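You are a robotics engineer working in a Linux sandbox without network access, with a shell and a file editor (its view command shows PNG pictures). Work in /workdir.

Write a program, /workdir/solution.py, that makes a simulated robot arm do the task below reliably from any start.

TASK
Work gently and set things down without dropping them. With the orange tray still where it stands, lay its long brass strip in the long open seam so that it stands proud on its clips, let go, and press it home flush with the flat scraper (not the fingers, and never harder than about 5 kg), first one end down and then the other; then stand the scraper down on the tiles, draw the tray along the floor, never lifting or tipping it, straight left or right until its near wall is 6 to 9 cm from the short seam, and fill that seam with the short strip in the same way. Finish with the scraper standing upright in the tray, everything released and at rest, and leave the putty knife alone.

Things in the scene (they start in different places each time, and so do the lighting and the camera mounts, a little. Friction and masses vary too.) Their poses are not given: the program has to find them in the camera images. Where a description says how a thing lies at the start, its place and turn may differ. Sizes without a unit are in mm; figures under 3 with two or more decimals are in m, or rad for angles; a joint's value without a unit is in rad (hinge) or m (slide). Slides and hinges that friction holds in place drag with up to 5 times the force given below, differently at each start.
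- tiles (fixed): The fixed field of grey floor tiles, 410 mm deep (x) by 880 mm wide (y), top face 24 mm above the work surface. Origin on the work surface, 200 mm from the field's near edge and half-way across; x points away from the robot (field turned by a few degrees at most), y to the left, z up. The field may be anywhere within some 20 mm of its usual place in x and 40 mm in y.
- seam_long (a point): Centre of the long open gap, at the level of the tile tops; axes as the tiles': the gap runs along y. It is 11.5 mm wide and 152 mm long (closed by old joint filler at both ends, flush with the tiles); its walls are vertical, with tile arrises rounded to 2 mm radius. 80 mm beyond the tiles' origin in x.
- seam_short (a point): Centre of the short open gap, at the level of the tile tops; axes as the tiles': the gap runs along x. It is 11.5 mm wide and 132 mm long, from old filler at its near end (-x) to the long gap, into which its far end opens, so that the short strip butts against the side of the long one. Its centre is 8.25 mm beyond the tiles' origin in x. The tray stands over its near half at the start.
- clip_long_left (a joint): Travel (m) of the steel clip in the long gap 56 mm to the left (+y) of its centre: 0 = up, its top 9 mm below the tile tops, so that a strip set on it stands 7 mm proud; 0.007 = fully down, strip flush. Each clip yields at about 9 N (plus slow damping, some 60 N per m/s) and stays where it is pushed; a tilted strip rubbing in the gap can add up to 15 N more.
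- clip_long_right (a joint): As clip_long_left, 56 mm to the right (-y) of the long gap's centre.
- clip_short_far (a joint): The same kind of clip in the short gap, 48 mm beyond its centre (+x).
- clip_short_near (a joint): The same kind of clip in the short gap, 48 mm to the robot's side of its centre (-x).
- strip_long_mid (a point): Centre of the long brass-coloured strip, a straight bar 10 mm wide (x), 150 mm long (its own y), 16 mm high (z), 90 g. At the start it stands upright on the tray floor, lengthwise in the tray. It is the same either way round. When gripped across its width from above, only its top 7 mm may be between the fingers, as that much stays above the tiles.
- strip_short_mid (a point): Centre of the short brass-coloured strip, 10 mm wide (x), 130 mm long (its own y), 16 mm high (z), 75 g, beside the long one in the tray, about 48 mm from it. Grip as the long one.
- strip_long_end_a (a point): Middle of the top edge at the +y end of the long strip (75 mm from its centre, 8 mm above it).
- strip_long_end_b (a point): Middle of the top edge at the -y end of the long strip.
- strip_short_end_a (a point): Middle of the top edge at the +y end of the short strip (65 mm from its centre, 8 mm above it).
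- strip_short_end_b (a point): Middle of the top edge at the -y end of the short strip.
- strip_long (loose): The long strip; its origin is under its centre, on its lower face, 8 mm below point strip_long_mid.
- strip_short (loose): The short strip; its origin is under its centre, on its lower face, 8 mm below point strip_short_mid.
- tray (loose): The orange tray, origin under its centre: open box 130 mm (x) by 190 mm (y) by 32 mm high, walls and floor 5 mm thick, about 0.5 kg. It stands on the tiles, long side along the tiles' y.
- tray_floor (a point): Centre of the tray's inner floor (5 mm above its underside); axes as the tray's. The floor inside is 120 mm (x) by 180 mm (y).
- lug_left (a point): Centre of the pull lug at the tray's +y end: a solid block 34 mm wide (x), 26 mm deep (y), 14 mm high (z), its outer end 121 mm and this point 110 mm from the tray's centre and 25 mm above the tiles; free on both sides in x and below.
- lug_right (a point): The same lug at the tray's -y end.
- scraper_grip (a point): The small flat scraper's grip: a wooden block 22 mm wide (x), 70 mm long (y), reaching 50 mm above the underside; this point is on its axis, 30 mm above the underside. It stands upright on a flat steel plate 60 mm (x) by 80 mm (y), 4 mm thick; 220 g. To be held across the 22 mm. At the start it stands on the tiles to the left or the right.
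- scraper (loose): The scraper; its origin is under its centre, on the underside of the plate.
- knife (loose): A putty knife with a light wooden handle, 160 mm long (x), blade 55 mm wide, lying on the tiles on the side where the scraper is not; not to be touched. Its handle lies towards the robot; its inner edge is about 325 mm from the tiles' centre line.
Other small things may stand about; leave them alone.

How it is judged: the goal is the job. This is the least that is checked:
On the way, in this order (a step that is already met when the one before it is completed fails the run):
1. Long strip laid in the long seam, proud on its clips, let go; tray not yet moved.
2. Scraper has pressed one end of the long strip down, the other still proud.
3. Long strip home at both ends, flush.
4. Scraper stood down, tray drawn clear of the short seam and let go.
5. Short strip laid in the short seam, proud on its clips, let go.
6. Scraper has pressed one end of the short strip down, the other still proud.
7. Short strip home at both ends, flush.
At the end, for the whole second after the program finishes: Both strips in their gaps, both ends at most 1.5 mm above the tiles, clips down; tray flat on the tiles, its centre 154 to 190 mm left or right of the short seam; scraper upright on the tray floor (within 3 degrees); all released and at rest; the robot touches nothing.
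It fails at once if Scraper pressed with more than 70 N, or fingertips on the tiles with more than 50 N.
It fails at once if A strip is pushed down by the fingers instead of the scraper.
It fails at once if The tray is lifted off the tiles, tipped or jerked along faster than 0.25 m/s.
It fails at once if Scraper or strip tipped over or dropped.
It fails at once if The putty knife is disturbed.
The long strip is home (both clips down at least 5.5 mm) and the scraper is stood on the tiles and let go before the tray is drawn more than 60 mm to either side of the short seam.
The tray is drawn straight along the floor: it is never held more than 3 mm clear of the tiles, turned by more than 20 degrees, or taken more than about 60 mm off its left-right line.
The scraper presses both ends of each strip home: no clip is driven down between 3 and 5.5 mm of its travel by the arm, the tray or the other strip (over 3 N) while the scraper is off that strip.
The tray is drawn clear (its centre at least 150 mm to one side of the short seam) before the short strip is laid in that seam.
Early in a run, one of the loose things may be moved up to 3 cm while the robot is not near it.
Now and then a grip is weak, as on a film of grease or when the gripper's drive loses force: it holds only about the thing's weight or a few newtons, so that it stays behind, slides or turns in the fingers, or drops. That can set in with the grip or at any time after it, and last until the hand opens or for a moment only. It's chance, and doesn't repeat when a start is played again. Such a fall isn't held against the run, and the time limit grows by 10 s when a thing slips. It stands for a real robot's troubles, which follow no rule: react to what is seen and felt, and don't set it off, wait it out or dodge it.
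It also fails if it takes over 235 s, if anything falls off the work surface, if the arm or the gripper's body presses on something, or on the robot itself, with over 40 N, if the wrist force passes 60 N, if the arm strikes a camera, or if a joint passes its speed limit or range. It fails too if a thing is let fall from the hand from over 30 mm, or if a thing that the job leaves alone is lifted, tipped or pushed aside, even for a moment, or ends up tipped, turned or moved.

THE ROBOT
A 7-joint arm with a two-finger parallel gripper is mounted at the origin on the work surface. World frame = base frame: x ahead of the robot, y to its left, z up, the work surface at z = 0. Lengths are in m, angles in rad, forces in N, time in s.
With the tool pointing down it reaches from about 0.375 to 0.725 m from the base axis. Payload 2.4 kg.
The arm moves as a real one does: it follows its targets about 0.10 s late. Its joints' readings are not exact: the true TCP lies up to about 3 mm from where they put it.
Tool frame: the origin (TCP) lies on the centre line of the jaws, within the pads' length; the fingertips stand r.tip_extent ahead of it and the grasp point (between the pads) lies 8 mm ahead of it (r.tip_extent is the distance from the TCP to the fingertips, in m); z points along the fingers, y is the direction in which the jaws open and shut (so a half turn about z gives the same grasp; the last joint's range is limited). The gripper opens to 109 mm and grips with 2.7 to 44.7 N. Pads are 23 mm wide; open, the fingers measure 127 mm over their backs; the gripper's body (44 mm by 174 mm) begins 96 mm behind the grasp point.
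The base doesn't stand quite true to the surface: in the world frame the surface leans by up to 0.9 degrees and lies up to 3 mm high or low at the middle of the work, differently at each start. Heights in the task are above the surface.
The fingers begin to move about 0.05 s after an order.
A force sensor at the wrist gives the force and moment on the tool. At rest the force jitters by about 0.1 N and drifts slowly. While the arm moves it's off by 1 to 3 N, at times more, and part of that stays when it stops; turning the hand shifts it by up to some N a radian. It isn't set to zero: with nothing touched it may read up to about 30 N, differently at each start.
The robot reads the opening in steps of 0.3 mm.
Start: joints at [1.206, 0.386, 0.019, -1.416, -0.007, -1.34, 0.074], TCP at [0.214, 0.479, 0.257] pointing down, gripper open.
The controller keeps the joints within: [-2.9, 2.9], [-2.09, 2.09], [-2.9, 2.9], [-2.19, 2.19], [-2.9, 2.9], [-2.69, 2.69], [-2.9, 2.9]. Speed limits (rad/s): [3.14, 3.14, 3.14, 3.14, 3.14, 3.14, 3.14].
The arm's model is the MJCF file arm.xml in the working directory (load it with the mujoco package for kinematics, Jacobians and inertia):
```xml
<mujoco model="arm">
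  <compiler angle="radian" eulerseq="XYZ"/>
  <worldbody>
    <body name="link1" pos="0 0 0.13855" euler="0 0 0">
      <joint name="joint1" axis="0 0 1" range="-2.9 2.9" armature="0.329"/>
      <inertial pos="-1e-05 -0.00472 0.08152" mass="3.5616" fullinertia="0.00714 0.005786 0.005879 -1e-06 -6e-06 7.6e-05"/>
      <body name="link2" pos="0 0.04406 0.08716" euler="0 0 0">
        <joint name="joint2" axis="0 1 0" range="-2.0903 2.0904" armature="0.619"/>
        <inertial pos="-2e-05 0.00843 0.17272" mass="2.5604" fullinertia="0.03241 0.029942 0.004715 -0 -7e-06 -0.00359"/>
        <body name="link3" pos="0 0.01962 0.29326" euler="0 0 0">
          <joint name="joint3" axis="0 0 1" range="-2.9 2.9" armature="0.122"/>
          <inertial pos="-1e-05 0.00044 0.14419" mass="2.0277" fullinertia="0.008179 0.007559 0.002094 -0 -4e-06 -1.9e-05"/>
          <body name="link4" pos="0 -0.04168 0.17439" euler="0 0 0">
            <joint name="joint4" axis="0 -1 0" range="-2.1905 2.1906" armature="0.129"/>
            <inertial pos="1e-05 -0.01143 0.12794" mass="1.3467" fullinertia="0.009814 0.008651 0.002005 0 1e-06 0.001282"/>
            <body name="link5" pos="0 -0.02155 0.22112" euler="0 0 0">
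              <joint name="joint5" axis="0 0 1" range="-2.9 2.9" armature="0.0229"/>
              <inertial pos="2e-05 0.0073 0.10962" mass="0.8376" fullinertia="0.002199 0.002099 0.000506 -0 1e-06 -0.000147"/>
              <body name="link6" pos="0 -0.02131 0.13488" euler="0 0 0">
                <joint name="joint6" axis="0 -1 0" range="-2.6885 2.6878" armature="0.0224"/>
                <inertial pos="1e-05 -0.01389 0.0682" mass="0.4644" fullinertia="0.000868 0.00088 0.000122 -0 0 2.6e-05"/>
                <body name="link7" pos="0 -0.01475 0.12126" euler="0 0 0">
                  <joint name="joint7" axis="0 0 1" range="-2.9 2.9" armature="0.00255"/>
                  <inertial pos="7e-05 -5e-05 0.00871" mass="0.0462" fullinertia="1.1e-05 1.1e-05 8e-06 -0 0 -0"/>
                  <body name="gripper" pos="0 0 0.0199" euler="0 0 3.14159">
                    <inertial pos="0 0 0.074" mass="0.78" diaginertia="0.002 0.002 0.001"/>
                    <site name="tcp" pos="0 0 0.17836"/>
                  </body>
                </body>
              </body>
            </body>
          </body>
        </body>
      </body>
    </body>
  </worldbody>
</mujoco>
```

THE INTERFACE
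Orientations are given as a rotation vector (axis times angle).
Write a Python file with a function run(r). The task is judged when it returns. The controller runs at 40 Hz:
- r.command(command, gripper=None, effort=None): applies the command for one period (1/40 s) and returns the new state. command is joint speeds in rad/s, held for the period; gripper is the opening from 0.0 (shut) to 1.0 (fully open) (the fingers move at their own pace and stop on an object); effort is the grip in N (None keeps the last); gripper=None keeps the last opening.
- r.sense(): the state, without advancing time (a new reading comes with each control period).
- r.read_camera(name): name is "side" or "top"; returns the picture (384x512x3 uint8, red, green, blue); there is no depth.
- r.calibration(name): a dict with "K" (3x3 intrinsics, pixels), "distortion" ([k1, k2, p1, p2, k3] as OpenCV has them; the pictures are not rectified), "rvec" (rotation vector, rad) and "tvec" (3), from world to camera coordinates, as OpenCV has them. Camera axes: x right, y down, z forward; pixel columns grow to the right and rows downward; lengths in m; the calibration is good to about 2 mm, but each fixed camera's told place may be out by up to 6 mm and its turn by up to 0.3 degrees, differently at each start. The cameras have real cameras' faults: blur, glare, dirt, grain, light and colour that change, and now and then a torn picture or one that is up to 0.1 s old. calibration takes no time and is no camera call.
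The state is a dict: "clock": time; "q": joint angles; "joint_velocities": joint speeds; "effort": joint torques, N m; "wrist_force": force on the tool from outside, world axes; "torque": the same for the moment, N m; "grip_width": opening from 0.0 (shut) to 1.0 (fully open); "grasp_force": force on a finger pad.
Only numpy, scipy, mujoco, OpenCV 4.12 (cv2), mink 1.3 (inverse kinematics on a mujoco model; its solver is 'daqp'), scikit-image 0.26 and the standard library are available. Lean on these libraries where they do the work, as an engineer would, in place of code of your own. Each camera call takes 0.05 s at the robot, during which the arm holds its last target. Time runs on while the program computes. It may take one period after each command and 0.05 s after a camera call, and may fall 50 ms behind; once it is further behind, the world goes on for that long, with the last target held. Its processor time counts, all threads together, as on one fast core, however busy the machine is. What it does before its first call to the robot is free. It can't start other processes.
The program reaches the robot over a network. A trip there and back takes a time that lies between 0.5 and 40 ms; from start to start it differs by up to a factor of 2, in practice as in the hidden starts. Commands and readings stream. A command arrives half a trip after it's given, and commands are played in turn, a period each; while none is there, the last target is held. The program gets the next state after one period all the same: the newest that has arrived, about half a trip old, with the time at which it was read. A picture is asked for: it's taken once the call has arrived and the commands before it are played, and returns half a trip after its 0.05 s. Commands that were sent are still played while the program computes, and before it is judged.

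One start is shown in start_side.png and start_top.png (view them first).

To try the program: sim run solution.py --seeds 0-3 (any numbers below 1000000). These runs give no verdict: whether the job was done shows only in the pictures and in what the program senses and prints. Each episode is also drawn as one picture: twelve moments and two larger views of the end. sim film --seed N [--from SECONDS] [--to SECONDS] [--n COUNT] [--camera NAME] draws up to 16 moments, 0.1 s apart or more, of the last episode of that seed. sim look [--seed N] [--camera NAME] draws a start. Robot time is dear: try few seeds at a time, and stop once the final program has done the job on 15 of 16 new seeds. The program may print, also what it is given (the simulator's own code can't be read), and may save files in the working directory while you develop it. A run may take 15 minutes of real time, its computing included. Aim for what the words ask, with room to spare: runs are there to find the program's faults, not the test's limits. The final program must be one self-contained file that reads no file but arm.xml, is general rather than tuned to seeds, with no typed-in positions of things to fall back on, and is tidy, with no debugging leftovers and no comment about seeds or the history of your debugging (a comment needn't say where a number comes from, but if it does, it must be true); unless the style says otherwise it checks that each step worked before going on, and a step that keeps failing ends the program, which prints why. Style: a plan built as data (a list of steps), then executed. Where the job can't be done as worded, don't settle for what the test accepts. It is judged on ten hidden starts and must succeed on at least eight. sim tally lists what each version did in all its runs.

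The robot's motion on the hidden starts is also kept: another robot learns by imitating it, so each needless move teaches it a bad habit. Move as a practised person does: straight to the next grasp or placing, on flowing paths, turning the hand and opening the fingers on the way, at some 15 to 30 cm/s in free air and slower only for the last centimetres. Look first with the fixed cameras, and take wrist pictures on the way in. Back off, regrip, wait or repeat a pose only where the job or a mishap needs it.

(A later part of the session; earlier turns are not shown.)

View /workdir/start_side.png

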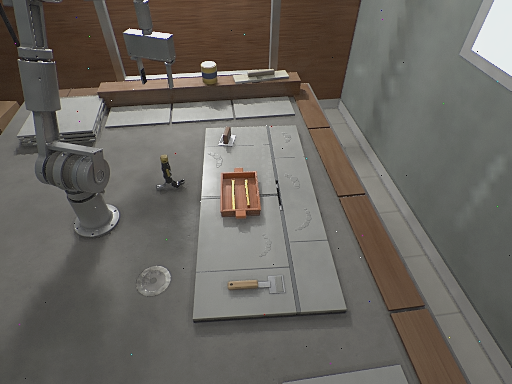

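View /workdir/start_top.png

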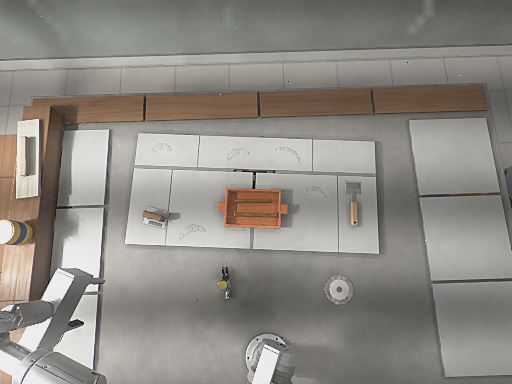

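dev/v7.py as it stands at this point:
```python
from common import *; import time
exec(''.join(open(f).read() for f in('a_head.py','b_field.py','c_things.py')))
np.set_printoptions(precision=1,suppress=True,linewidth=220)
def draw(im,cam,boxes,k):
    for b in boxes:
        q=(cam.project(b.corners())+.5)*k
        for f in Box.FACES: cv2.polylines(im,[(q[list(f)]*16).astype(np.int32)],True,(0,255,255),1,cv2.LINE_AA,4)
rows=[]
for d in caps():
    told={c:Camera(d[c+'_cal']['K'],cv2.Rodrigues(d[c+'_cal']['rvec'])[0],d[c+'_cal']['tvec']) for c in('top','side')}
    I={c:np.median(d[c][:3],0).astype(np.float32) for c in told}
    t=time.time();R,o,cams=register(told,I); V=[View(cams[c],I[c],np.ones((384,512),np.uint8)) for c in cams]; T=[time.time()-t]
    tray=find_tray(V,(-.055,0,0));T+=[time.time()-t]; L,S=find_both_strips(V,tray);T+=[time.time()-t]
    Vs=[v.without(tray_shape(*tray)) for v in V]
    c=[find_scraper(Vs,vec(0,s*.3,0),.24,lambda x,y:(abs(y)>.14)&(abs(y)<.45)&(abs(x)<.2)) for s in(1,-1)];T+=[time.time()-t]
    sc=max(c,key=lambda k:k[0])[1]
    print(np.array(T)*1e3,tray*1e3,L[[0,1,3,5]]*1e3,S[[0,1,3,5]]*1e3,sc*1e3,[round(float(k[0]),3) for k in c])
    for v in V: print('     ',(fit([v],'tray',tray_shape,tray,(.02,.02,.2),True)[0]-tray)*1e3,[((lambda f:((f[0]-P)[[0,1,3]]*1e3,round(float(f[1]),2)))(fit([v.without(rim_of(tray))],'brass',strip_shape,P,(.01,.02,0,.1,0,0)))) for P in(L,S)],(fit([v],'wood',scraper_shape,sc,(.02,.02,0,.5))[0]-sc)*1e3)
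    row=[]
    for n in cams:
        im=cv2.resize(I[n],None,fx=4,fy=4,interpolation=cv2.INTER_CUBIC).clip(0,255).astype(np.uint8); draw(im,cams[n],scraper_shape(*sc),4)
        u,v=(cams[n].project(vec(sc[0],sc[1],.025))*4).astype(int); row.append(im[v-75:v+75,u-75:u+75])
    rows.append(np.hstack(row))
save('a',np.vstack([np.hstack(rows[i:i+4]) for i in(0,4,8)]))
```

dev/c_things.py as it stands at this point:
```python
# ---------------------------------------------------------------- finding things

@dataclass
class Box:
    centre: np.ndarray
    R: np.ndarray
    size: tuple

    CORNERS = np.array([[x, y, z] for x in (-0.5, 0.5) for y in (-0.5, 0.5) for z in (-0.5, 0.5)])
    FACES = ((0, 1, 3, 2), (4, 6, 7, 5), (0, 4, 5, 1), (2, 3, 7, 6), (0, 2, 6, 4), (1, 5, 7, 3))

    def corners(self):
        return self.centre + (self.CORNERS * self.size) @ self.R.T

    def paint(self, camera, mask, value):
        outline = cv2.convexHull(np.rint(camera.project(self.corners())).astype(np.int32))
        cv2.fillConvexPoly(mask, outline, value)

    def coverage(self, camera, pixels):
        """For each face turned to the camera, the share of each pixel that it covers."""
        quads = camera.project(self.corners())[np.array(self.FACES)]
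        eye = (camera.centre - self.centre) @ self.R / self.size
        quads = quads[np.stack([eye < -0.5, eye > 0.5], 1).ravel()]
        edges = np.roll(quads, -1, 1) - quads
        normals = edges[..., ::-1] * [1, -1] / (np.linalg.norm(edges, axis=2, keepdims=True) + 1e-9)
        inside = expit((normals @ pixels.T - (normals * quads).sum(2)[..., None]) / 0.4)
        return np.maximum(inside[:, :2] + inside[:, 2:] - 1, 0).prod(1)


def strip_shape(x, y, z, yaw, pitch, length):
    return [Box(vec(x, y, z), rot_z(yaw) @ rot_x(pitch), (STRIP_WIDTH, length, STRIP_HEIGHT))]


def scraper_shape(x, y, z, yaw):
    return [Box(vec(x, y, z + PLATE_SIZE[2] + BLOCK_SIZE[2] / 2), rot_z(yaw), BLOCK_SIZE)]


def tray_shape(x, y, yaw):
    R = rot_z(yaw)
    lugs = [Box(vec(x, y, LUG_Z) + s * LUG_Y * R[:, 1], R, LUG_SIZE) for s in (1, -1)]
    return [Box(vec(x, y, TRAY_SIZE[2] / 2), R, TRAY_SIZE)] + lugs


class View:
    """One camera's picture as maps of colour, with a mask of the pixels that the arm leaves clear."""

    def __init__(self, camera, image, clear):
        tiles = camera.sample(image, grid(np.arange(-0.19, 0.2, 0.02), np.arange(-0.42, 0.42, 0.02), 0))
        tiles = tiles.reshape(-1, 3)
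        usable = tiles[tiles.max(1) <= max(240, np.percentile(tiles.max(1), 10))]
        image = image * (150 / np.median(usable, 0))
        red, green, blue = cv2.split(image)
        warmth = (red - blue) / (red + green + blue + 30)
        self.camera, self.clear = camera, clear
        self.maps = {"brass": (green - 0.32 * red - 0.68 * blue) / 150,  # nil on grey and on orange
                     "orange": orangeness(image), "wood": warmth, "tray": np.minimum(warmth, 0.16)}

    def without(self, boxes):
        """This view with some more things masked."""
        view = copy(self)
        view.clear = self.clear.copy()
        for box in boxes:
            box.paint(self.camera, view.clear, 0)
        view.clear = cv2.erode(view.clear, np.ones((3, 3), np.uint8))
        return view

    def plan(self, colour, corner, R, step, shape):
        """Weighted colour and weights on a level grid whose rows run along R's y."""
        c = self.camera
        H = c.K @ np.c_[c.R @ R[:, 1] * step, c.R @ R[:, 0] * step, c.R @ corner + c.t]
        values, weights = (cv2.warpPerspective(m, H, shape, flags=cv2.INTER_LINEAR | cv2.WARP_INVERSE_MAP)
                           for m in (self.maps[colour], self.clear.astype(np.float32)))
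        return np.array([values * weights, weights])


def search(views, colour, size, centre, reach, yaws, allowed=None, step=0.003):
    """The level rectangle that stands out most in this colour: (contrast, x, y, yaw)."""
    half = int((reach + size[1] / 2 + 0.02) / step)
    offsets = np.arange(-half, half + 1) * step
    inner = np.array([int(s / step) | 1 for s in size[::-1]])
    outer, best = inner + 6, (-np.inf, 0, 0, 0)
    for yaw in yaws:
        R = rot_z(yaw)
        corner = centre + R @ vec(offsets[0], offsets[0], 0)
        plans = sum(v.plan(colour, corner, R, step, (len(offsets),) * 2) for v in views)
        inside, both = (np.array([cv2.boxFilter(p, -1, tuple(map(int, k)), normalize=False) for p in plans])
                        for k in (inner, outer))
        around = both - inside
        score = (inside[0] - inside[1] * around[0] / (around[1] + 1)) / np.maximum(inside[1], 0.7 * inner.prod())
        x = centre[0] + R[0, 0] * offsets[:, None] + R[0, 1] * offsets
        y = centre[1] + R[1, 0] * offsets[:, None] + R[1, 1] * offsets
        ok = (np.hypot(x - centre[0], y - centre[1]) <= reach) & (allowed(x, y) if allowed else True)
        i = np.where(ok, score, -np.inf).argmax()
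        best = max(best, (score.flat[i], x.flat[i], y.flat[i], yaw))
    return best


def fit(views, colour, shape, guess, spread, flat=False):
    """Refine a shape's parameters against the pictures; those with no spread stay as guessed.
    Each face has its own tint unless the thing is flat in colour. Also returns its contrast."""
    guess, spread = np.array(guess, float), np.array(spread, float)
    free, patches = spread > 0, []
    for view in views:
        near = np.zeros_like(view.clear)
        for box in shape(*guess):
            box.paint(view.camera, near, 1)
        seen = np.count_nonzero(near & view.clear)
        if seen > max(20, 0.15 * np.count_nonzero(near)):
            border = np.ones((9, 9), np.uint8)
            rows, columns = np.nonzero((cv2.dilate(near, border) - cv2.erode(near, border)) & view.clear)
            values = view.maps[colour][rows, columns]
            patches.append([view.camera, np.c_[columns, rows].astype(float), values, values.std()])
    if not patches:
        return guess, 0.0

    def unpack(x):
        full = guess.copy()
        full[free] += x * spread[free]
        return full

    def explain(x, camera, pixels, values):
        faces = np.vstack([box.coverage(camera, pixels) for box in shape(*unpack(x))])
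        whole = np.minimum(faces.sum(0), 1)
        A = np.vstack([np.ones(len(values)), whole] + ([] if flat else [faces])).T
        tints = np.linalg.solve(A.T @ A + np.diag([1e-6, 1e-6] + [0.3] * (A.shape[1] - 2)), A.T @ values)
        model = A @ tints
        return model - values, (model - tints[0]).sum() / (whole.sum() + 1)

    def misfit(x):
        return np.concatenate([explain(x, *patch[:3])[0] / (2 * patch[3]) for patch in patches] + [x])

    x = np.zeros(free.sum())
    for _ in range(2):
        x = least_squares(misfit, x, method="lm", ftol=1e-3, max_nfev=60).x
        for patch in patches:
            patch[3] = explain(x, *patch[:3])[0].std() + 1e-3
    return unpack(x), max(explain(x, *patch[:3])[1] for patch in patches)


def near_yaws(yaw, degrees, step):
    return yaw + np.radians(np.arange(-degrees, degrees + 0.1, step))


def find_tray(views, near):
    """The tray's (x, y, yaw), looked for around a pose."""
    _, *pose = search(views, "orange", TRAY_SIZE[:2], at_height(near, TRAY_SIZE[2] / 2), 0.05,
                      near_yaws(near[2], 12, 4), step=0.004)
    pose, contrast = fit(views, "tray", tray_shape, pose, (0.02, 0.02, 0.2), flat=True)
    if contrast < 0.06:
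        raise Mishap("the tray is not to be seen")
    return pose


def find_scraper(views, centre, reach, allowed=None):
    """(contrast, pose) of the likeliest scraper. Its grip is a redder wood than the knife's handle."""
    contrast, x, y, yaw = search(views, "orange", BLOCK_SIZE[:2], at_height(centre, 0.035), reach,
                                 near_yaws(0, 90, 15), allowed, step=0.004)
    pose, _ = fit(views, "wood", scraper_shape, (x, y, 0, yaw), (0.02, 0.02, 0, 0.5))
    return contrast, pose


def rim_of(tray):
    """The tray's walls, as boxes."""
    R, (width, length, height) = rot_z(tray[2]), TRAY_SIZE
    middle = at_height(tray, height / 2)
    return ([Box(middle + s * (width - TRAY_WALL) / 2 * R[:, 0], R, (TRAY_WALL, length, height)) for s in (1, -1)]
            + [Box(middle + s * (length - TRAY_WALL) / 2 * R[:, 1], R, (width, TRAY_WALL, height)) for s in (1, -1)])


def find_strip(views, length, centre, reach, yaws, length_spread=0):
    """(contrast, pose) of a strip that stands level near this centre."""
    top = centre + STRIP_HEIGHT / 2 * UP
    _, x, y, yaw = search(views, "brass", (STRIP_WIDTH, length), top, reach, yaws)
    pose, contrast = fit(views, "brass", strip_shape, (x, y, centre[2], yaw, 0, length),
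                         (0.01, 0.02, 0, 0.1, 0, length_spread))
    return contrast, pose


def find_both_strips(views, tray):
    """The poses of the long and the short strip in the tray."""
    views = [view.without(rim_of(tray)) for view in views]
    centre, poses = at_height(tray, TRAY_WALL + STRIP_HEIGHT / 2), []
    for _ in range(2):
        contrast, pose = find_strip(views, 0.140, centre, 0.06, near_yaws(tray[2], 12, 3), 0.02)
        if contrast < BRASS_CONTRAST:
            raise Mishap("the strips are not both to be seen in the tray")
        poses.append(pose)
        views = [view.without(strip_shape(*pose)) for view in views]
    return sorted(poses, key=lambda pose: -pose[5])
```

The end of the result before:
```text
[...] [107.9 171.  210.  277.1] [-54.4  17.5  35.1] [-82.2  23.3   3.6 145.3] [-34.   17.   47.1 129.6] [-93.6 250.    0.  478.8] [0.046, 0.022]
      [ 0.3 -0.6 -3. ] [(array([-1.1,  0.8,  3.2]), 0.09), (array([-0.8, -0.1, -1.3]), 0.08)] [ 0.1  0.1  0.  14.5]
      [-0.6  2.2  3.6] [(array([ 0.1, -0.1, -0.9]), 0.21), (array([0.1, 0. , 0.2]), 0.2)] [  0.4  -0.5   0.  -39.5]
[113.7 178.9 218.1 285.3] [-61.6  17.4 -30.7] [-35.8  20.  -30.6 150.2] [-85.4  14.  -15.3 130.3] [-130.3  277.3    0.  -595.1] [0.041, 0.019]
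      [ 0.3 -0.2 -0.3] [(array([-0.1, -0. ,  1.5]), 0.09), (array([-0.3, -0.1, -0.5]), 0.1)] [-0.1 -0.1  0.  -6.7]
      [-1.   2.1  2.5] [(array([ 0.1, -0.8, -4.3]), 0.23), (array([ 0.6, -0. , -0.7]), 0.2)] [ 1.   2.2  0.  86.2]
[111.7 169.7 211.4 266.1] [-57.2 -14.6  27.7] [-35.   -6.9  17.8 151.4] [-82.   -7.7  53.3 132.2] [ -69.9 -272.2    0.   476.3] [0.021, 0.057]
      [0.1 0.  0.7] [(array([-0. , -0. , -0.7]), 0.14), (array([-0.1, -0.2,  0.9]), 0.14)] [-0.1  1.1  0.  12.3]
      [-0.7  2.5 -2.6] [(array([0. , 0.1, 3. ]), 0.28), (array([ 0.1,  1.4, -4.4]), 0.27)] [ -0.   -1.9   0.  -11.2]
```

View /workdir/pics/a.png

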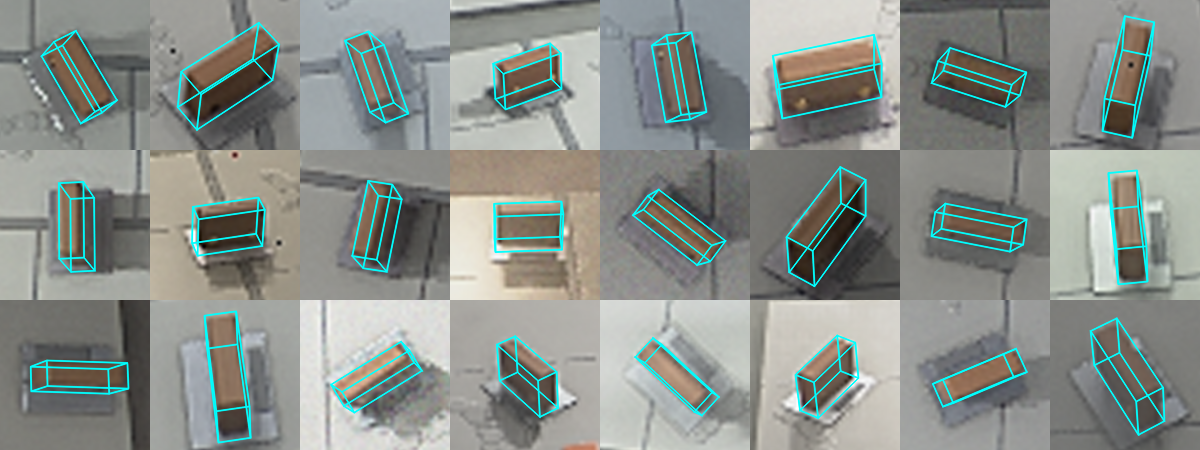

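```bash
cd /workdir/dev; python - <<'E'
s=open('c_things.py').read()
a=s.index('    def without'); b=s.index('    def plan')
s=s[:a]+'''    def without(self, boxes, margin=1):
        """This view with some more things masked, and a margin of pixels around them."""
        hidden = np.zeros_like(self.clear)
        for box in boxes:
            box.paint(self.camera, hidden, 1)
        view = copy(self)
        view.clear = self.clear & (1 - cv2.dilate(hidden, np.ones((2 * margin + 1,) * 2, np.uint8)))
        return view

    def into(self, tray):
        """This view with those walls of the tray masked that hide some of its inside."""
        R, middle, walls = rot_z(tray[2]), at_height(tray, TRAY_SIZE[2] / 2), []
        for axis in (0, 1):
            size = list(TRAY_SIZE)
            size[axis] = TRAY_WALL
            for outward in (R[:, axis], -R[:, axis]):
                centre = middle + outward * (TRAY_SIZE[axis] - TRAY_WALL) / 2
                if (self.camera.centre - centre) @ outward > 0:
                    walls.append(Box(centre, R, size))
        return self.without(walls, 0)

'''+s[b:]
a=s.index('def rim_of'); b=s.index('def find_strip')
s=s[:a]+s[b:]
s=s.replace("[view.without(rim_of(tray)) for view in views]","[view.into(tray) for view in views]")
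s=s.replace("(0.01, 0.02, 0, 0.1, 0, length_spread)","(0.005, 0.005, 0, 0.05, 0, length_spread)")
s=s.replace('''    views = [view.into(tray) for view in views]
    centre,''','''    rest = views = [view.into(tray) for view in views]
    centre,''').replace("find_strip(views, 0.140","find_strip(rest, 0.140").replace("        views = [view.without(strip_shape(*pose)) for view in views]","        rest = [view.without(strip_shape(*pose)) for view in rest]")
s=s.replace('''    return sorted(poses, key=lambda pose: -pose[5])''','''    poses.sort(key=lambda pose: -pose[5])
    return {seam: fit(views, "brass", strip_shape, [*pose[:5], seam.strip_length], (0.005, 0.005, 0, 0.05, 0, 0))[0]
            for seam, pose in zip((LONG, SHORT), poses)}''')
open('c_things.py','w').write(s)
s=open('v7.py').read().replace("L,S=find_both_strips(V,tray)","L,S=find_both_strips(V,tray).values()").replace("v.without(rim_of(tray))","v.into(tray)").replace("(.01,.02,0,.1,0,0)","(.005,.005,0,.05,0,0)");open('v7.py','w').write(s)
E
OMP_NUM_THREADS=1 python v7.py | cut -c1-130 | head -12
cat > d_arm.py <<'E'
# ---------------------------------------------------------------- the arm

def hand(yaw):
    """The hand pointing down, its jaws opening along this heading."""
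    return np.column_stack([unit(yaw + np.pi / 2), unit(yaw), -UP])


def rounded(points, radius):
    """Closely spaced points along a polyline whose corners are rounded off."""
    points = [p for i, p in enumerate(points) if i == 0 or np.linalg.norm(p - points[i - 1]) > 1e-4]
    path, u = [points[0]], np.linspace(0, 1, 30)[:, None]
    for i in range(1, len(points) - 1):
        a, b, c = points[i - 1:i + 2]
        back, ahead = np.linalg.norm(a - b), np.linalg.norm(c - b)
        a = b + (a - b) * min(radius / back, 1 if i == 1 else 0.5)
        c = b + (c - b) * min(radius / ahead, 1 if i == len(points) - 2 else 0.5)
        path += list((1 - u) ** 2 * a + 2 * u * (1 - u) * b + u ** 2 * c)
    path = np.array(path + [points[-1]])
    along = np.r_[0, np.cumsum(np.linalg.norm(np.diff(path, axis=0), axis=1))]
    s = np.linspace(0, along[-1] + 1e-6, max(int(along[-1] / 0.0005), 12))
    return s, np.column_stack([np.interp(s, along, column) for column in path.T])


def smooth_step(u):
    u = np.clip(u, 0, 1)
    return u * u * (3 - 2 * u)


class Arm:
    """Moves the fingertips in the field's frame. p and R are the pose that was last commanded."""

    SPEED, ACCELERATION, TURN_RATE = 0.28, 0.7, 1.5
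    LAG = 4  # control periods by which the arm follows its targets

    def __init__(self, r, model, field_R, field_origin):
        self.r, self.model, self.field_R, self.field_origin = r, model, field_R, field_origin
        self.data = mujoco.MjData(model)
        self.state = r.sense()
        self.ik = mink.Configuration(model, self.state["q"])
        self.reach = mink.FrameTask("tcp", "site", position_cost=1.0, orientation_cost=0.3)
        self.elbow = mink.PostureTask(model, cost=[0, 0, 0.01, 0, 0, 0, 0], gain=0.01)
        self.elbow.set_target(np.zeros(7))
        self.sent, self.trim = self.ik.q.copy(), np.zeros(7)
        self.asked = deque([self.ik.q.copy()] * (self.LAG + 2), maxlen=self.LAG + 2)
        self.forces, self.tips = deque(maxlen=14), deque(maxlen=14)
        self.opening, self.effort, self.held_width = None, None, None
        self.read()
        self.p, self.R = self.tip.copy(), self.tip_R.copy()
        self.yaw = np.arctan2(self.R[1, 1], self.R[0, 1])

    def read(self):
        self.data.qpos[:] = self.state["q"]
        mujoco.mj_kinematics(self.model, self.data)
        self.tip_R = self.field_R.T @ self.data.site_xmat[0].reshape(3, 3)
        tcp = (self.data.site_xpos[0] - self.field_origin) @ self.field_R
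        self.tip = tcp + self.r.tip_extent * self.tip_R[:, 2]
        self.force = self.state["wrist_force"] @ self.field_R
        self.width = self.state["grip_width"] * FULL_OPENING
        self.forces.append(self.force)
        self.tips.append(self.tip)

    def step(self, p=None, R=None, trim=True):
        """One control period. While the arm is slow and free, the play in its joints is trimmed out."""
        self.p, self.R = self.p if p is None else p, self.R if R is None else R
        tcp = self.field_R @ (self.p - self.r.tip_extent * self.R[:, 2]) + self.field_origin
        self.reach.set_target(mink.SE3.from_rotation_and_translation(mink.SO3.from_matrix(self.field_R @ self.R), tcp))
        for _ in range(2):
            self.ik.integrate_inplace(mink.solve_ik(self.ik, [self.reach, self.elbow], DT, "daqp", 1e-7), DT)
        if trim:
            slow = np.abs(np.diff(self.asked, axis=0)).max(0) / DT < 0.08
            error = self.asked[-self.LAG] - self.state["q"]
            self.trim = np.clip(self.trim + slow * 3.0 * DT * np.clip(error, -0.004, 0.004), -0.007, 0.007)
        self.asked.append(self.ik.q.copy())
        speeds = np.clip((self.ik.q + self.trim - self.sent) / DT, -2.4, 2.4)
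        self.sent = self.sent + speeds * DT
        opening = None if self.opening is None else self.opening / FULL_OPENING
        self.state = self.r.command(speeds, opening, self.effort)
        self.read()
        if self.held_width and self.width < self.held_width - 0.004:
            self.held_width = None
            raise Slip("it slipped out of the fingers")

    def hold(self, seconds, trim=True):
        for _ in range(round(seconds / DT)):
            self.step(trim=trim)

    def settle(self, tolerance=0.0005, patience=0.8):
        """Wait until the hand has arrived."""
        for _ in range(round(patience / DT)):
            if np.linalg.norm(np.array(self.tips)[-3:] - self.p, axis=1).max() < tolerance:
                return
            self.step()

    def nearest_yaw(self, yaw, *then):
        """Of the two half turns, the one that takes less turning, counting the headings that follow."""
        def turning(option):
            headings = [self.yaw, option] + [option + turn for turn in then]
            too_far = any(abs(h + np.pi / 2) > np.radians(128) for h in headings[1:])
            return np.abs(np.diff(headings)).sum() + 100 * too_far
        return min((wrap_half(yaw) + k * np.pi for k in (-2, -1, 0, 1)), key=turning)

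    def glide(self, points, yaw=None, tilt=None, speed=SPEED, end_speed=0.0, radius=0.04, clear=0.0, opening=None):
        """Flow through these points, slowly at both ends. The hand turns to the heading and tilt
        and the fingers go to the opening on the way, but not within `clear` of either end."""
        s, path = rounded([self.p] + list(points), radius)
        ds, length = s[1], s[-1]
        yaw0, tilt0 = self.yaw, Rotation.from_matrix(self.R @ hand(self.yaw).T).as_rotvec()
        yaw, tilt = yaw0 if yaw is None else yaw, np.zeros(3) if tilt is None else tilt
        clear = min(clear, length / 4)
        share = smooth_step((s - clear) / (length - 2 * clear))
        turn = (abs(yaw - yaw0) + 4 * np.linalg.norm(tilt - tilt0)) * np.gradient(share, ds)
        bend = np.linalg.norm(np.gradient(np.gradient(path, ds, axis=0), ds, axis=0), axis=1)
        bend = ndimage.uniform_filter1d(bend, 9)
        v = np.minimum.reduce([np.full_like(s, speed), self.TURN_RATE / (turn + 1e-9),
                               np.sqrt(1.3 * self.ACCELERATION / (bend + 1e-9)),
                               0.03 + 7 * s, max(end_speed, 0.02) + 6 * (length - s)])
        v[0], v[-1] = 0.002, max(end_speed, 0.002)
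        gain = 2 * self.ACCELERATION * s
        v = np.sqrt(np.minimum(np.minimum.accumulate(v ** 2 - gain) + gain,
                               np.minimum.accumulate((v ** 2 + gain)[::-1])[::-1] - gain))
        times = np.r_[0, np.cumsum(2 * ds / (v[1:] + v[:-1]))]
        ticks = max(int(np.ceil(times[-1] / DT)), 2)
        progress = np.interp(np.arange(1, ticks + 1) / ticks * times[-1], times, s)
        before = self.force.copy()
        for i, at in enumerate(progress):
            u = np.interp(at, s, share)
            self.yaw = yaw0 + u * (yaw - yaw0)
            if opening is not None and at >= clear:
                self.opening = opening
            self.step(np.array([np.interp(at, s, column) for column in path.T]),
                      Rotation.from_rotvec(tilt0 + u * (tilt - tilt0)).as_matrix() @ hand(self.yaw), trim=at > 0.004)
            if at < 0.008:
                before = self.force.copy()
            elif np.linalg.norm(np.array(self.forces)[-2:] - before, axis=1).min() > 14:
                self.step(self.tips[-4].copy(), trim=False)
                self.hold(0.2, trim=False)
                raise Bump("the hand met something on its way")

    def resting_force(self):
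        return np.median(np.array(self.forces)[-6:], 0)

    def touch(self, direction, distance, speed, threshold=1.5):
        """Creep until the hand is stopped by something, for at most this distance (as the joints
        read it). Returns the force felt just before the contact, or None if there was none."""
        start, free = self.p.copy(), None
        while (self.tip - start) @ direction < distance and (self.p - start) @ direction < distance + 0.008:
            calm = np.median(np.array(self.forces)[-14:-4], 0) if free is None else free
            felt = (calm - np.array(self.forces)[-2:]) @ direction
            stalled = (self.tips[-1] - self.tips[-3]) @ direction < 1.2 * speed * DT
            if (felt.min() > threshold and stalled) or felt.min() > threshold + 4:
                return calm
            free = calm if felt[-1] > 0.5 * threshold and stalled else None
            self.step(self.p + direction * speed * DT, trim=free is None)
        return None

    def ease_off(self, direction, gap=0.0):
        """Stop pushing this way, and stand off from the contact by a gap."""
        self.step(self.p + direction * ((self.tip - self.p) @ direction - gap), trim=False)

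    def grip(self, width, effort):
        """Shut the fingers on a thing of this width; tells whether it is there."""
        self.opening, self.effort, widths = 0.0, effort, []
        while len(widths) < 60 and (len(widths) < 8 or widths[-4] - widths[-1] > 0.0002):
            self.step(trim=False)
            widths.append(self.width)
        self.held_width = self.width if abs(self.width - width) < 0.0035 else None
        return self.held_width is not None

    def release(self, opening):
        self.opening, self.held_width = opening, None
        for _ in range(40):
            self.step(trim=False)
            if self.width > opening - 0.003:
                break

    def shadow(self, camera, shape):
        """Mask of the pixels that the arm does not hide."""
        clear = np.ones(shape, np.uint8)
        joints = (self.data.xpos[1:] - self.field_origin) @ self.field_R
        for a, b, radius in zip(joints, joints[1:], (0.08, 0.10, 0.10, 0.085, 0.07, 0.06, 0.05)):
            for centre in np.linspace(a, b, 8):
                size = radius * camera.K[0, 0] / max((camera.R @ centre + camera.t)[2], 0.1)
                cv2.circle(clear, tuple(map(int, camera.project(centre))), int(size), 0, -1)
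        back, jaw = -self.tip_R[:, 2], self.tip_R[:, 1]
        parts = [(self.tip + back * (FINGER_SIZE[2] + PALM_SIZE[2] / 2), np.add(PALM_SIZE, 0.02))]
        parts += [(self.tip + back * FINGER_SIZE[2] / 2 + s * jaw * (self.width + FINGER_SIZE[1]) / 2,
                   np.add(FINGER_SIZE, (0.008, 0.004, 0.002))) for s in (1, -1)]
        for centre, size in parts:
            Box(centre, self.tip_R, size).paint(camera, clear, 0)
        return clear


E
python - <<'E'
s=open('a_head.py').read()
s+='''class Slip(Mishap):
    """What was held has left the fingers."""


class Bump(Mishap):
    """The hand met something in what should have been free air."""


'''
open('a_head.py','w').write(s)
E
cat > e_job.py <<'E'
# ---------------------------------------------------------------- the job

class Job:
    """What is known of the scene, and the skills that the plan is made of."""

    STRIP_OPENING, SCRAPER_OPENING, LUG_OPENING = 0.032, 0.046, 0.060
    BITE = 0.006         # how much of a strip's height is between the fingers
    PRESS_LIMIT = 46.0   # N
    TRAY_STOP = 0.172    # the tray's centre from the short seam: its wall is then 7 to 8 cm from it

    def __init__(self, r):
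        self.r = r
        model = mujoco.MjModel.from_xml_path("arm.xml")
        told = {}
        for name in ("top", "side"):
            c = r.calibration(name)
            told[name] = Camera(np.array(c["K"]), Rotation.from_rotvec(c["rvec"]).as_matrix(), np.array(c["tvec"]))
        images = {name: self.picture(name, 3) for name in told}
        field_R, field_origin, self.cameras = register(told, images)
        self.arm = Arm(r, model, field_R, field_origin)
        self.shift = np.zeros(3)  # from where the cameras see a thing to where the joints find it
        self.touches = []         # (x, y, height of the tiles as the joints read it)
        self.bite = self.BITE

        views = [self.view(name, images[name]) for name in told]
        self.tray = find_tray(views, (-0.055, 0, 0))
        self.strips = find_both_strips(views, self.tray)
        sides = [find_scraper(views, vec(0, s * 0.3, 0), 0.24,
                              lambda x, y: (abs(x) < 0.2) & (abs(y - self.tray[1]) > 0.15) & (abs(y) < 0.44))
                 for s in (1, -1)]
        contrast, self.scraper = max(sides, key=lambda found: found[0])
        if contrast < WOOD_CONTRAST:
            raise Failure("the scraper is not to be seen")
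        self.side = np.sign(self.scraper[1])  # the knife lies on the other one

    # -- seeing

    def picture(self, name, frames):
        return np.median([self.r.read_camera(name) for _ in range(frames)], 0).astype(np.float32)

    def view(self, name, image):
        camera = self.cameras[name]
        return View(camera, image, self.arm.shadow(camera, image.shape[:2]))

    def look(self, names=("top", "side"), frames=1):
        return [self.view(name, self.picture(name, frames)) for name in names]

    # -- from what is seen to where the hand must go

    def level(self, point):
        """Height of the tiles here as the joints read it, and its uncertainty, from the touches so far."""
        def covariance(a, b):
            apart = np.linalg.norm(a[:, None] - b, axis=2)
            return 0.004 ** 2 + 0.006 ** 2 * a @ b.T + 0.0005 ** 2 * np.exp(-(apart / 0.15) ** 2)
        here, known = np.array([point[:2]]), np.reshape(self.touches, (-1, 3))
        link = covariance(here, known[:, :2])[0]
        weights = np.linalg.solve(covariance(known[:, :2], known[:, :2]) + 0.0003 ** 2 * np.eye(len(known)), link)
        return weights @ known[:, 2], np.sqrt(covariance(here, here)[0, 0] - weights @ link)

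    def spot(self, point, height):
        """Where the fingertips must go to be this high over a point that the cameras see."""
        return at_height(point, height + self.level(point)[0]) + self.shift

    def note_level(self, tip_height):
        """The fingertips are known to be this high over the tiles."""
        self.touches.append((*self.arm.tip[:2], self.arm.tip[2] - tip_height))

    def go_over(self, goal, height, **how):
        """Rise to a height over the tiles, cross, and come down to the goal."""
        start = self.arm.p
        z = height + max(self.level(start)[0], self.level(goal)[0])
        self.arm.glide([at_height(start, max(z, start[2])), at_height(goal, max(z, goal[2])), goal], **how)

    # -- strips

    def take_strip(self, seam):
        arm, pose = self.arm, self.strips[seam]
        yaw = arm.nearest_yaw(pose[3], -np.pi / 2 if seam is SHORT else 0)
        if seam is LONG:
            yaw = wrap_half(pose[3])
        self.go_over(self.spot(pose, 0.055), 0.075, yaw=yaw, opening=self.STRIP_OPENING, clear=0.015)
        arm.hold(0.1)
        views = self.look()
        self.tray = find_tray(views, self.tray)
        contrast, pose = find_strip([v.into(self.tray) for v in views], seam.strip_length, pose[:3], 0.02, near_yaws(pose[3], 9, 3))
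        print("strip", (pose - self.strips[seam]) * 1e3, contrast)
        floor = TRAY_WALL
        yaw += wrap_half(pose[3] - yaw)
        grip_height = floor + STRIP_HEIGHT - self.BITE
        if self.level(pose)[1] > 0.0008:
            arm.glide([self.spot(pose, 0.035), self.spot(pose, floor + 0.009)], yaw, speed=0.08, end_speed=0.02)
            if arm.touch(-UP, 0.02, 0.02, 2.0) is None:
                raise Mishap("no floor under the strip")
            self.note_level(floor)
            arm.ease_off(-UP)
            arm.glide([at_height(arm.p, self.spot(pose, grip_height)[2])])
        else:
            arm.glide([self.spot(pose, 0.035), self.spot(pose, grip_height)], yaw, speed=0.08)
        arm.settle(0.0006, 0.4)
        if not arm.grip(STRIP_WIDTH, 40):
            raise Mishap("missed the strip")
        self.bite = self.spot(pose, floor + STRIP_HEIGHT)[2] - arm.tip[2]
        print("bite", self.bite, arm.width, arm.state["grasp_force"], self.touches)

    def lay_strip(self, seam):
        """Dip one end into the gap, slide it up to the filler, then lower the other end."""
        arm, along, across = self.arm, unit(seam.heading), unit(seam.heading + np.pi / 2)
        half, under = seam.strip_length / 2, STRIP_HEIGHT - self.bite
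        yaw = arm.nearest_yaw(seam.heading + np.pi / 2)
        tilt = across * 0.009 / seam.strip_length
        turn = Rotation.from_rotvec(tilt).as_matrix()
        corner = half * along - under * UP  # from the fingertips to the strip's leading lower edge
        entry = np.array(seam.centre) + (seam.gap_length / 2 - 0.006) * along
        self.go_over(self.spot(entry, 0.007) - turn @ corner, 0.062, yaw=yaw, tilt=tilt, clear=0.03, radius=0.03)
        arm.settle(0.0008, 0.5)

        middle = arm.tip + turn @ ((STRIP_HEIGHT / 2 - under) * UP) - self.spot(entry, 0) + at_height(entry, 0)
        expected = np.r_[middle, seam.heading + np.pi / 2, 0.009 / seam.strip_length, seam.strip_length]
        views = self.look(("side",), 3)
        rough = fit(views, "brass", strip_shape, expected, (0.005, 0.005, 0, 0, 0, 0))[0]
        seen, contrast = fit(views, "brass", strip_shape, rough, (0.005, 0.005, 0, 0, 0, 0))
        DBG.append((seam.name, expected, arm.tip.copy(), views, seen))
        error = (seen - expected)[:3]
        print("held", error * 1e3, contrast, (arm.tip - arm.p) * 1e3)
        self.shift -= across * (error @ across)
        corner = corner + along * (error @ along)

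        above = self.spot(entry, 0.003) - turn @ corner
        arm.glide([above], tilt=tilt, end_speed=0.01)
        arm.settle(0.0007, 0.5)
        if arm.touch(-UP, 0.0068, 0.012) is not None:
            print("missed", (arm.tip - above) * 1e3, arm.force - arm.forces[0])
            raise Failure("missed the gap")
        arm.ease_off(-UP)
        start = arm.tip.copy()
        free = arm.touch(along, 0.013, 0.012, 1.2)
        print("slid", (arm.tip - start) * 1e3, free is not None)
        if free is None:
            raise Failure("no end wall")
        if PROBE:
            arm.ease_off(along, 0.002)
            walls = []
            for d in (across, -across):
                arm.touch(d, 0.005, 0.004, 1.0)
                walls.append((arm.tip + arm.tip_R @ arm.R.T @ turn @ corner - above - turn @ corner) @ across)
                arm.ease_off(d, 0.0007)
                arm.hold(0.4, trim=False)
            print("WALLS", np.array(walls) * 1e3, np.mean(walls) * 1e3)
            free = arm.touch(along, 0.013, 0.012, 1.2)

        edge, ticks, pushes = arm.p + turn @ corner, 32, 0
        seat = self.spot(seam.centre, under - CLIP_DEPTH)[2]
        for i in range(1, 200):
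            felt = arm.force - free
            pushes = pushes + 1 if felt[2] > 2.0 else 0
            if pushes >= 2 or arm.tip[2] < seat - 0.004:
                break
            edge = edge + DT * (along * 0.003 * (1.0 + felt @ along) + across * 0.003 * (felt @ across)
                                - UP * 0.007 * smooth_step((i - 0.6 * ticks) / 8))
            turn = Rotation.from_rotvec(tilt * (1 - smooth_step(i / ticks))).as_matrix()
            arm.step(edge - turn @ corner, turn @ hand(yaw), trim=False)
        print("seated", i, (arm.tip[2] - seat) * 1e3, felt, (arm.tip - self.spot(seam.centre, 0)) * 1e3)
        arm.step(arm.p + 0.0008 * UP, trim=False)
        self.shift += across * ((arm.tip - self.spot(seam.centre, 0)) @ across)
        self.note_level(under - CLIP_DEPTH)
        arm.release(0.024)

    # -- the scraper

    def take_scraper(self, seam):
        """Grip it with the fingertips down on its plate, so that they bear on it in pressing."""
        arm = self.arm
        contrast, pose = find_scraper([v.without(tray_shape(*self.tray)) for v in self.look()], self.scraper, 0.045)
        print("scraper", contrast, (pose - self.scraper) * 1e3)
        self.scraper = pose
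        yaw = min((wrap_half(pose[3]) + k * np.pi for k in (-1, 0)),
                  key=lambda y: abs(y - arm.yaw) + abs(wrap_half(seam.heading - y)) + 100 * (abs(y + np.pi / 2) > 2.2))
        margin = 0.002 + 2.5 * self.level(pose)[1]
        self.go_over(self.spot(pose, PLATE_SIZE[2] + margin), 0.095, yaw=yaw, opening=self.SCRAPER_OPENING,
                     end_speed=0.018, clear=0.04)
        if arm.touch(-UP, 2 * margin + 0.003, 0.018) is None:
            raise Mishap("no plate")
        print("plate", (arm.tip - self.spot(pose, PLATE_SIZE[2])) * 1e3)
        self.note_level(PLATE_SIZE[2])
        arm.ease_off(-UP, 0.0003)
        if not arm.grip(BLOCK_SIZE[0], 44):
            raise Mishap("missed the scraper")
        print("gripped", arm.width, arm.state["grasp_force"])

    def press(self, seam, end, first):
        arm, outward = self.arm, unit(seam.heading) * end
        place = np.array(seam.centre) + outward * (seam.clip + 0.010)
        start = self.spot(place, PLATE_SIZE[2] + CLIP_TRAVEL + 0.005)
        if first:
            self.go_over(start, 0.06, yaw=arm.nearest_yaw(seam.heading), end_speed=0.015, clear=0.03)
        else:
            self.go_over(start, 0.026, end_speed=0.015, radius=0.015)
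        free = arm.touch(-UP, 0.012, 0.015)
        flush = self.spot(place, PLATE_SIZE[2])[2]
        print("press contact", (arm.tip[2] - flush) * 1e3)
        if free is None:
            raise Failure("no strip")
        trace = []
        while True:
            arm.step(arm.p - UP * 0.015 * DT, trim=False)
            trace.append((arm.tip[2] - flush, arm.force[2] - free[2]))
            height, push = trace[-1]
            if push > self.PRESS_LIMIT - 6 or height < -0.004:
                break
            if len(trace) > 8 and height < 0.002 and trace[-7][0] - height < 0.0004 and push > 18:
                break
        print("pressed", np.round(np.array(trace[::-3][::-1]) * [1e3, 1], 1).tolist())
        arm.glide([arm.tip + 0.001 * UP], end_speed=0.02)

    def stand_scraper(self, place, floor, height):
        arm = self.arm
        self.go_over(self.spot(place, floor + PLATE_SIZE[2] + 0.005), height, end_speed=0.015, radius=0.025)
        if arm.touch(-UP, 0.012, 0.015) is None:
            raise Mishap("no floor")
        print("stood", (arm.tip - self.spot(place, floor + PLATE_SIZE[2])) * 1e3)
        self.note_level(floor + PLATE_SIZE[2])
        arm.ease_off(-UP)
        self.scraper = np.r_[(arm.tip - self.shift)[:2], 0, arm.yaw]
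        arm.release(self.SCRAPER_OPENING)

    def park_scraper(self):
        self.stand_scraper(vec(LONG_SEAM_X + 0.01, -self.side * 0.14, 0), 0, 0.026)

    def stow_scraper(self):
        self.stand_scraper(self.tray, TRAY_WALL, 0.062)
        self.arm.glide([self.arm.p + 0.085 * UP])

    # -- the tray

    def draw_tray(self):
        arm = self.arm
        tray = find_tray(self.look(), self.tray)
        print("tray", (tray - self.tray) * 1e3)
        self.strips[SHORT][:2] += (tray - self.tray)[:2]
        self.tray = tray
        lug = at_height(tray, 0) + self.side * 0.115 * unit(tray[2] + np.pi / 2)
        self.go_over(self.spot(lug, 0.014), 0.09, yaw=arm.nearest_yaw(tray[2]), opening=self.LUG_OPENING, clear=0.04)
        arm.settle(0.001, 0.3)
        free = arm.resting_force()
        if not arm.grip(LUG_SIZE[0], 30):
            raise Mishap("missed the lug")
        start, way = arm.p.copy(), vec(0, self.side * self.TRAY_STOP - tray[1], 0)
        way[2] = self.level(start + way)[0] - self.level(start)[0]
        ticks, give = round(1.5 * np.linalg.norm(way) / 0.13 / DT), 0
        for i in range(1, ticks + 5):
            give += 0.002 * DT * (arm.force - free)[2]
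            arm.step(start + way * smooth_step(i / ticks) + give * UP, trim=False)
        arm.release(self.LUG_OPENING)
        self.tray[:2] += way[:2]
        self.strips[SHORT][:2] += way[:2]
        print("drawn", (find_tray(self.look(), self.tray) - self.tray) * 1e3, give)


DBG = []
PROBE = False


def run(r):
    job = Job(r)
    DBG.append(job)
    job.take_strip(LONG)
    job.lay_strip(LONG)
    job.take_scraper(LONG)
    job.press(LONG, -job.side, True)
    job.press(LONG, job.side, False)
    job.park_scraper()
    job.draw_tray()
    job.take_strip(SHORT)
    job.lay_strip(SHORT)
    job.take_scraper(SHORT)
    job.press(SHORT, -1, True)
    job.press(SHORT, 1, False)
    job.stow_scraper()
E
cat > build.sh <<'E'
cd /workdir/dev; cat a_head.py b_field.py c_things.py d_arm.py e_job.py > ../solution.py
E
cat > log.py <<'E'
import numpy as np, pickle, time, traceback, os, json
np.set_printoptions(precision=2,suppress=True,linewidth=200)
import sys,types
S=types.ModuleType('sol'); sys.modules['sol']=S
exec(compile(open('/workdir/solution.py').read(),'solution.py','exec'),S.__dict__)
OPT=json.load(open('/workdir/dev/opt.json'))
S.__dict__.update(OPT)
class Proxy:
    def __init__(s,r): s.r=r; s.tip_extent=r.tip_extent; s.log=[]; s.pics=[]; s.arm=None; s.t=0
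    def sense(s): return s.r.sense()
    def calibration(s,n): return s.r.calibration(n)
    def read_camera(s,n):
        im=s.r.read_camera(n); s.pics.append((s.t,n,im)); return im
    def command(s,c,g=None,e=None):
        st=s.r.command(c,g,e); a=sys._getframe(1).f_locals.get('self'); s.t=st['clock']
        s.log.append(dict(st,p=a.p.copy(),tip=a.tip.copy(),trim=a.trim.copy(),yaw=a.yaw,F=st['wrist_force']@a.field_R,cmd=c)); return st
def run(r):
    p=Proxy(r); S.print=lambda *a:print('%.1f'%p.t,*a)
    try: S.run(p)
    except Exception: print(traceback.format_exc()[-700:])
    for n in('top','side'): p.read_camera(n)
    name='/workdir/data/run_%d.pkl'%int(time.time()*1000%1e9); print(name)
    held=[(d[0],d[1],d[2],[(v.camera.K,v.camera.R,v.camera.t,v.clear) for v in d[3]],d[4]) for d in getattr(S,'DBG',[]) if isinstance(d,tuple)]
    pickle.dump(dict(log=p.log,pics=p.pics,held=held,cal={n:r.calibration(n) for n in('top','side')}),open(name,'wb'))
E
echo '{"PROBE":true}' > opt.json; sh build.sh; cd ..; sim run dev/log.py --seeds 0
```

```text
[121.8 190.6 256.  319.2] [-53.4  16.6  16.8] [-76.4   5.3 -13.4 150. ] [-30.9  23.1  -1.3 130. ] [   57.   -245.3     0.  -1043. 
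      [ 0.3 -0.5  1.5] [(array([-0.2, -0.7,  4.3]), 0.09), (array([ 0.4, -0.9, -4.2]), 0.08)] [ -0.1  -0.3   0.  -20.1]
      [-0.3  1.  -0.1] [(array([ 0. ,  0.6, -1.5]), 0.29), (array([-0.1,  0.4,  0.9]), 0.24)] [ 3.2  2.9  0.  61.2]
[114.7 169.6 224.6 289.8] [-59.4  -2.5  -4.2] [-35.3  -9.3  -6.  150. ] [-84.6   3.9 -11.5 130. ] [   57.7   336.      0.  -1292.6
      [ 0.1 -0.6 -2.5] [(array([ 0.1,  0.1, -2. ]), 0.12), (array([ 0. ,  0.4, -0.7]), 0.12)] [ 0.8 -0.   0.   3.2]
      [-0.2  1.1  3.4] [(array([-0.1, -0.5,  3.5]), 0.07), (array([-0. , -1.4,  3. ]), 0.07)] [ -0.2   7.    0.  -76.8]
[106.9 161.1 220.6 279.2] [-63.5  -4.7 -40. ] [-88.3   7.7 -54.3 150. ] [-42.6   1.4 -16.3 130. ] [ -37.8 -283.2    0.  1619.7] [0
      [0.8 0.2 2.6] [(array([-0.1,  0.1, -0.2]), 0.14), (array([-0. ,  0.1, -0.2]), 0.13)] [ -0.6   0.9   0.  -16.6]
      [-1.2  0.7 -1.1] [(array([ 0.7, -1.5, -3.8]), 0.14), (array([ 0.1, -1.1, -0.2]), 0.15)] [ 0.2 -1.5  0.   5.2]
[112.6 178.3 238.7 293.9] [-55.5   9.4 -36.7] [-81.3  14.9 -57.4 150. ] [-34.3  11.4 -36.2 130. ] [   3.1 -264.7    0.  -362.2] [0
      [0.  0.1 1. ] [(array([ 0.1, -0.2,  1.4]), 0.11), (array([-0.2,  1. , -7.9]), 0.1)] [-1.   0.1  0.  -8.5]
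      [-0.8  0.1 -1.5] [(array([-0. ,  0.2, -0. ]), 0.22), (array([ 0. , -0.9,  2. ]), 0.21)] [ 0.7  0.1  0.  -6.8]
seed 0: ran (18.97 s, 0.33 s of it while the program computed)
  peaks (forces smoothed over 0.04 s; joint_speed as a share of its limit): {'wrist_N': 12.4, 'joint_speed': 0.48}
  printed:
    3.6 strip [ 0.05  0.67  0.   -3.52  0.    0.  ] 0.30691954653337833
    6.0 bite 0.004962634877916459 0.009290523415977962 39.99896764755249 [(np.float64(-0.07640577895417917), np.float64(0.005279468572263262), np.float64(0.0001865559064742001))]
    7.7 held [ 1.16 -0.33  0.  ] 0.10541765112448459 [-0.32 -0.17  0.01]
    9.8 slid [ 0.44 -5.51  0.05] True
    10.9 WALLS [-0.17 -0.22] -0.19730069839726572
    11.3 seated 2 10.26025458159705 [-2.29  2.13  3.32] [ 0.71 -0.59 12.3 ]
    11.5 scraper 0.057138583239387065 [ 0.04  0.09  0.   -1.21]
    14.7 plate [-0.58 -0.71 -6.88]
    15.1 gripped 0.021860055096418734 45.72635166667169
    17.6 press contact -0.13346602861043916
    Traceback (most recent call last):
      File "/workdir/dev/log.py", line 19, in run
        try: S.run(p)
             ~~~~~^^^
      File "solution.py", line 901, in run
        job.press(LONG, -job.side, True)
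        ~~~~~~~~~^^^^^^^^^^^^^^^^^^^^^^^
      File "solution.py", line 834, in press
        raise Failure("no strip")
    sol.Failure: no strip
    
    /workdir/data/run_220900875.pkl
seed 0 drawn, picture: /workdir/pics/film_14_0.png
1 run
```

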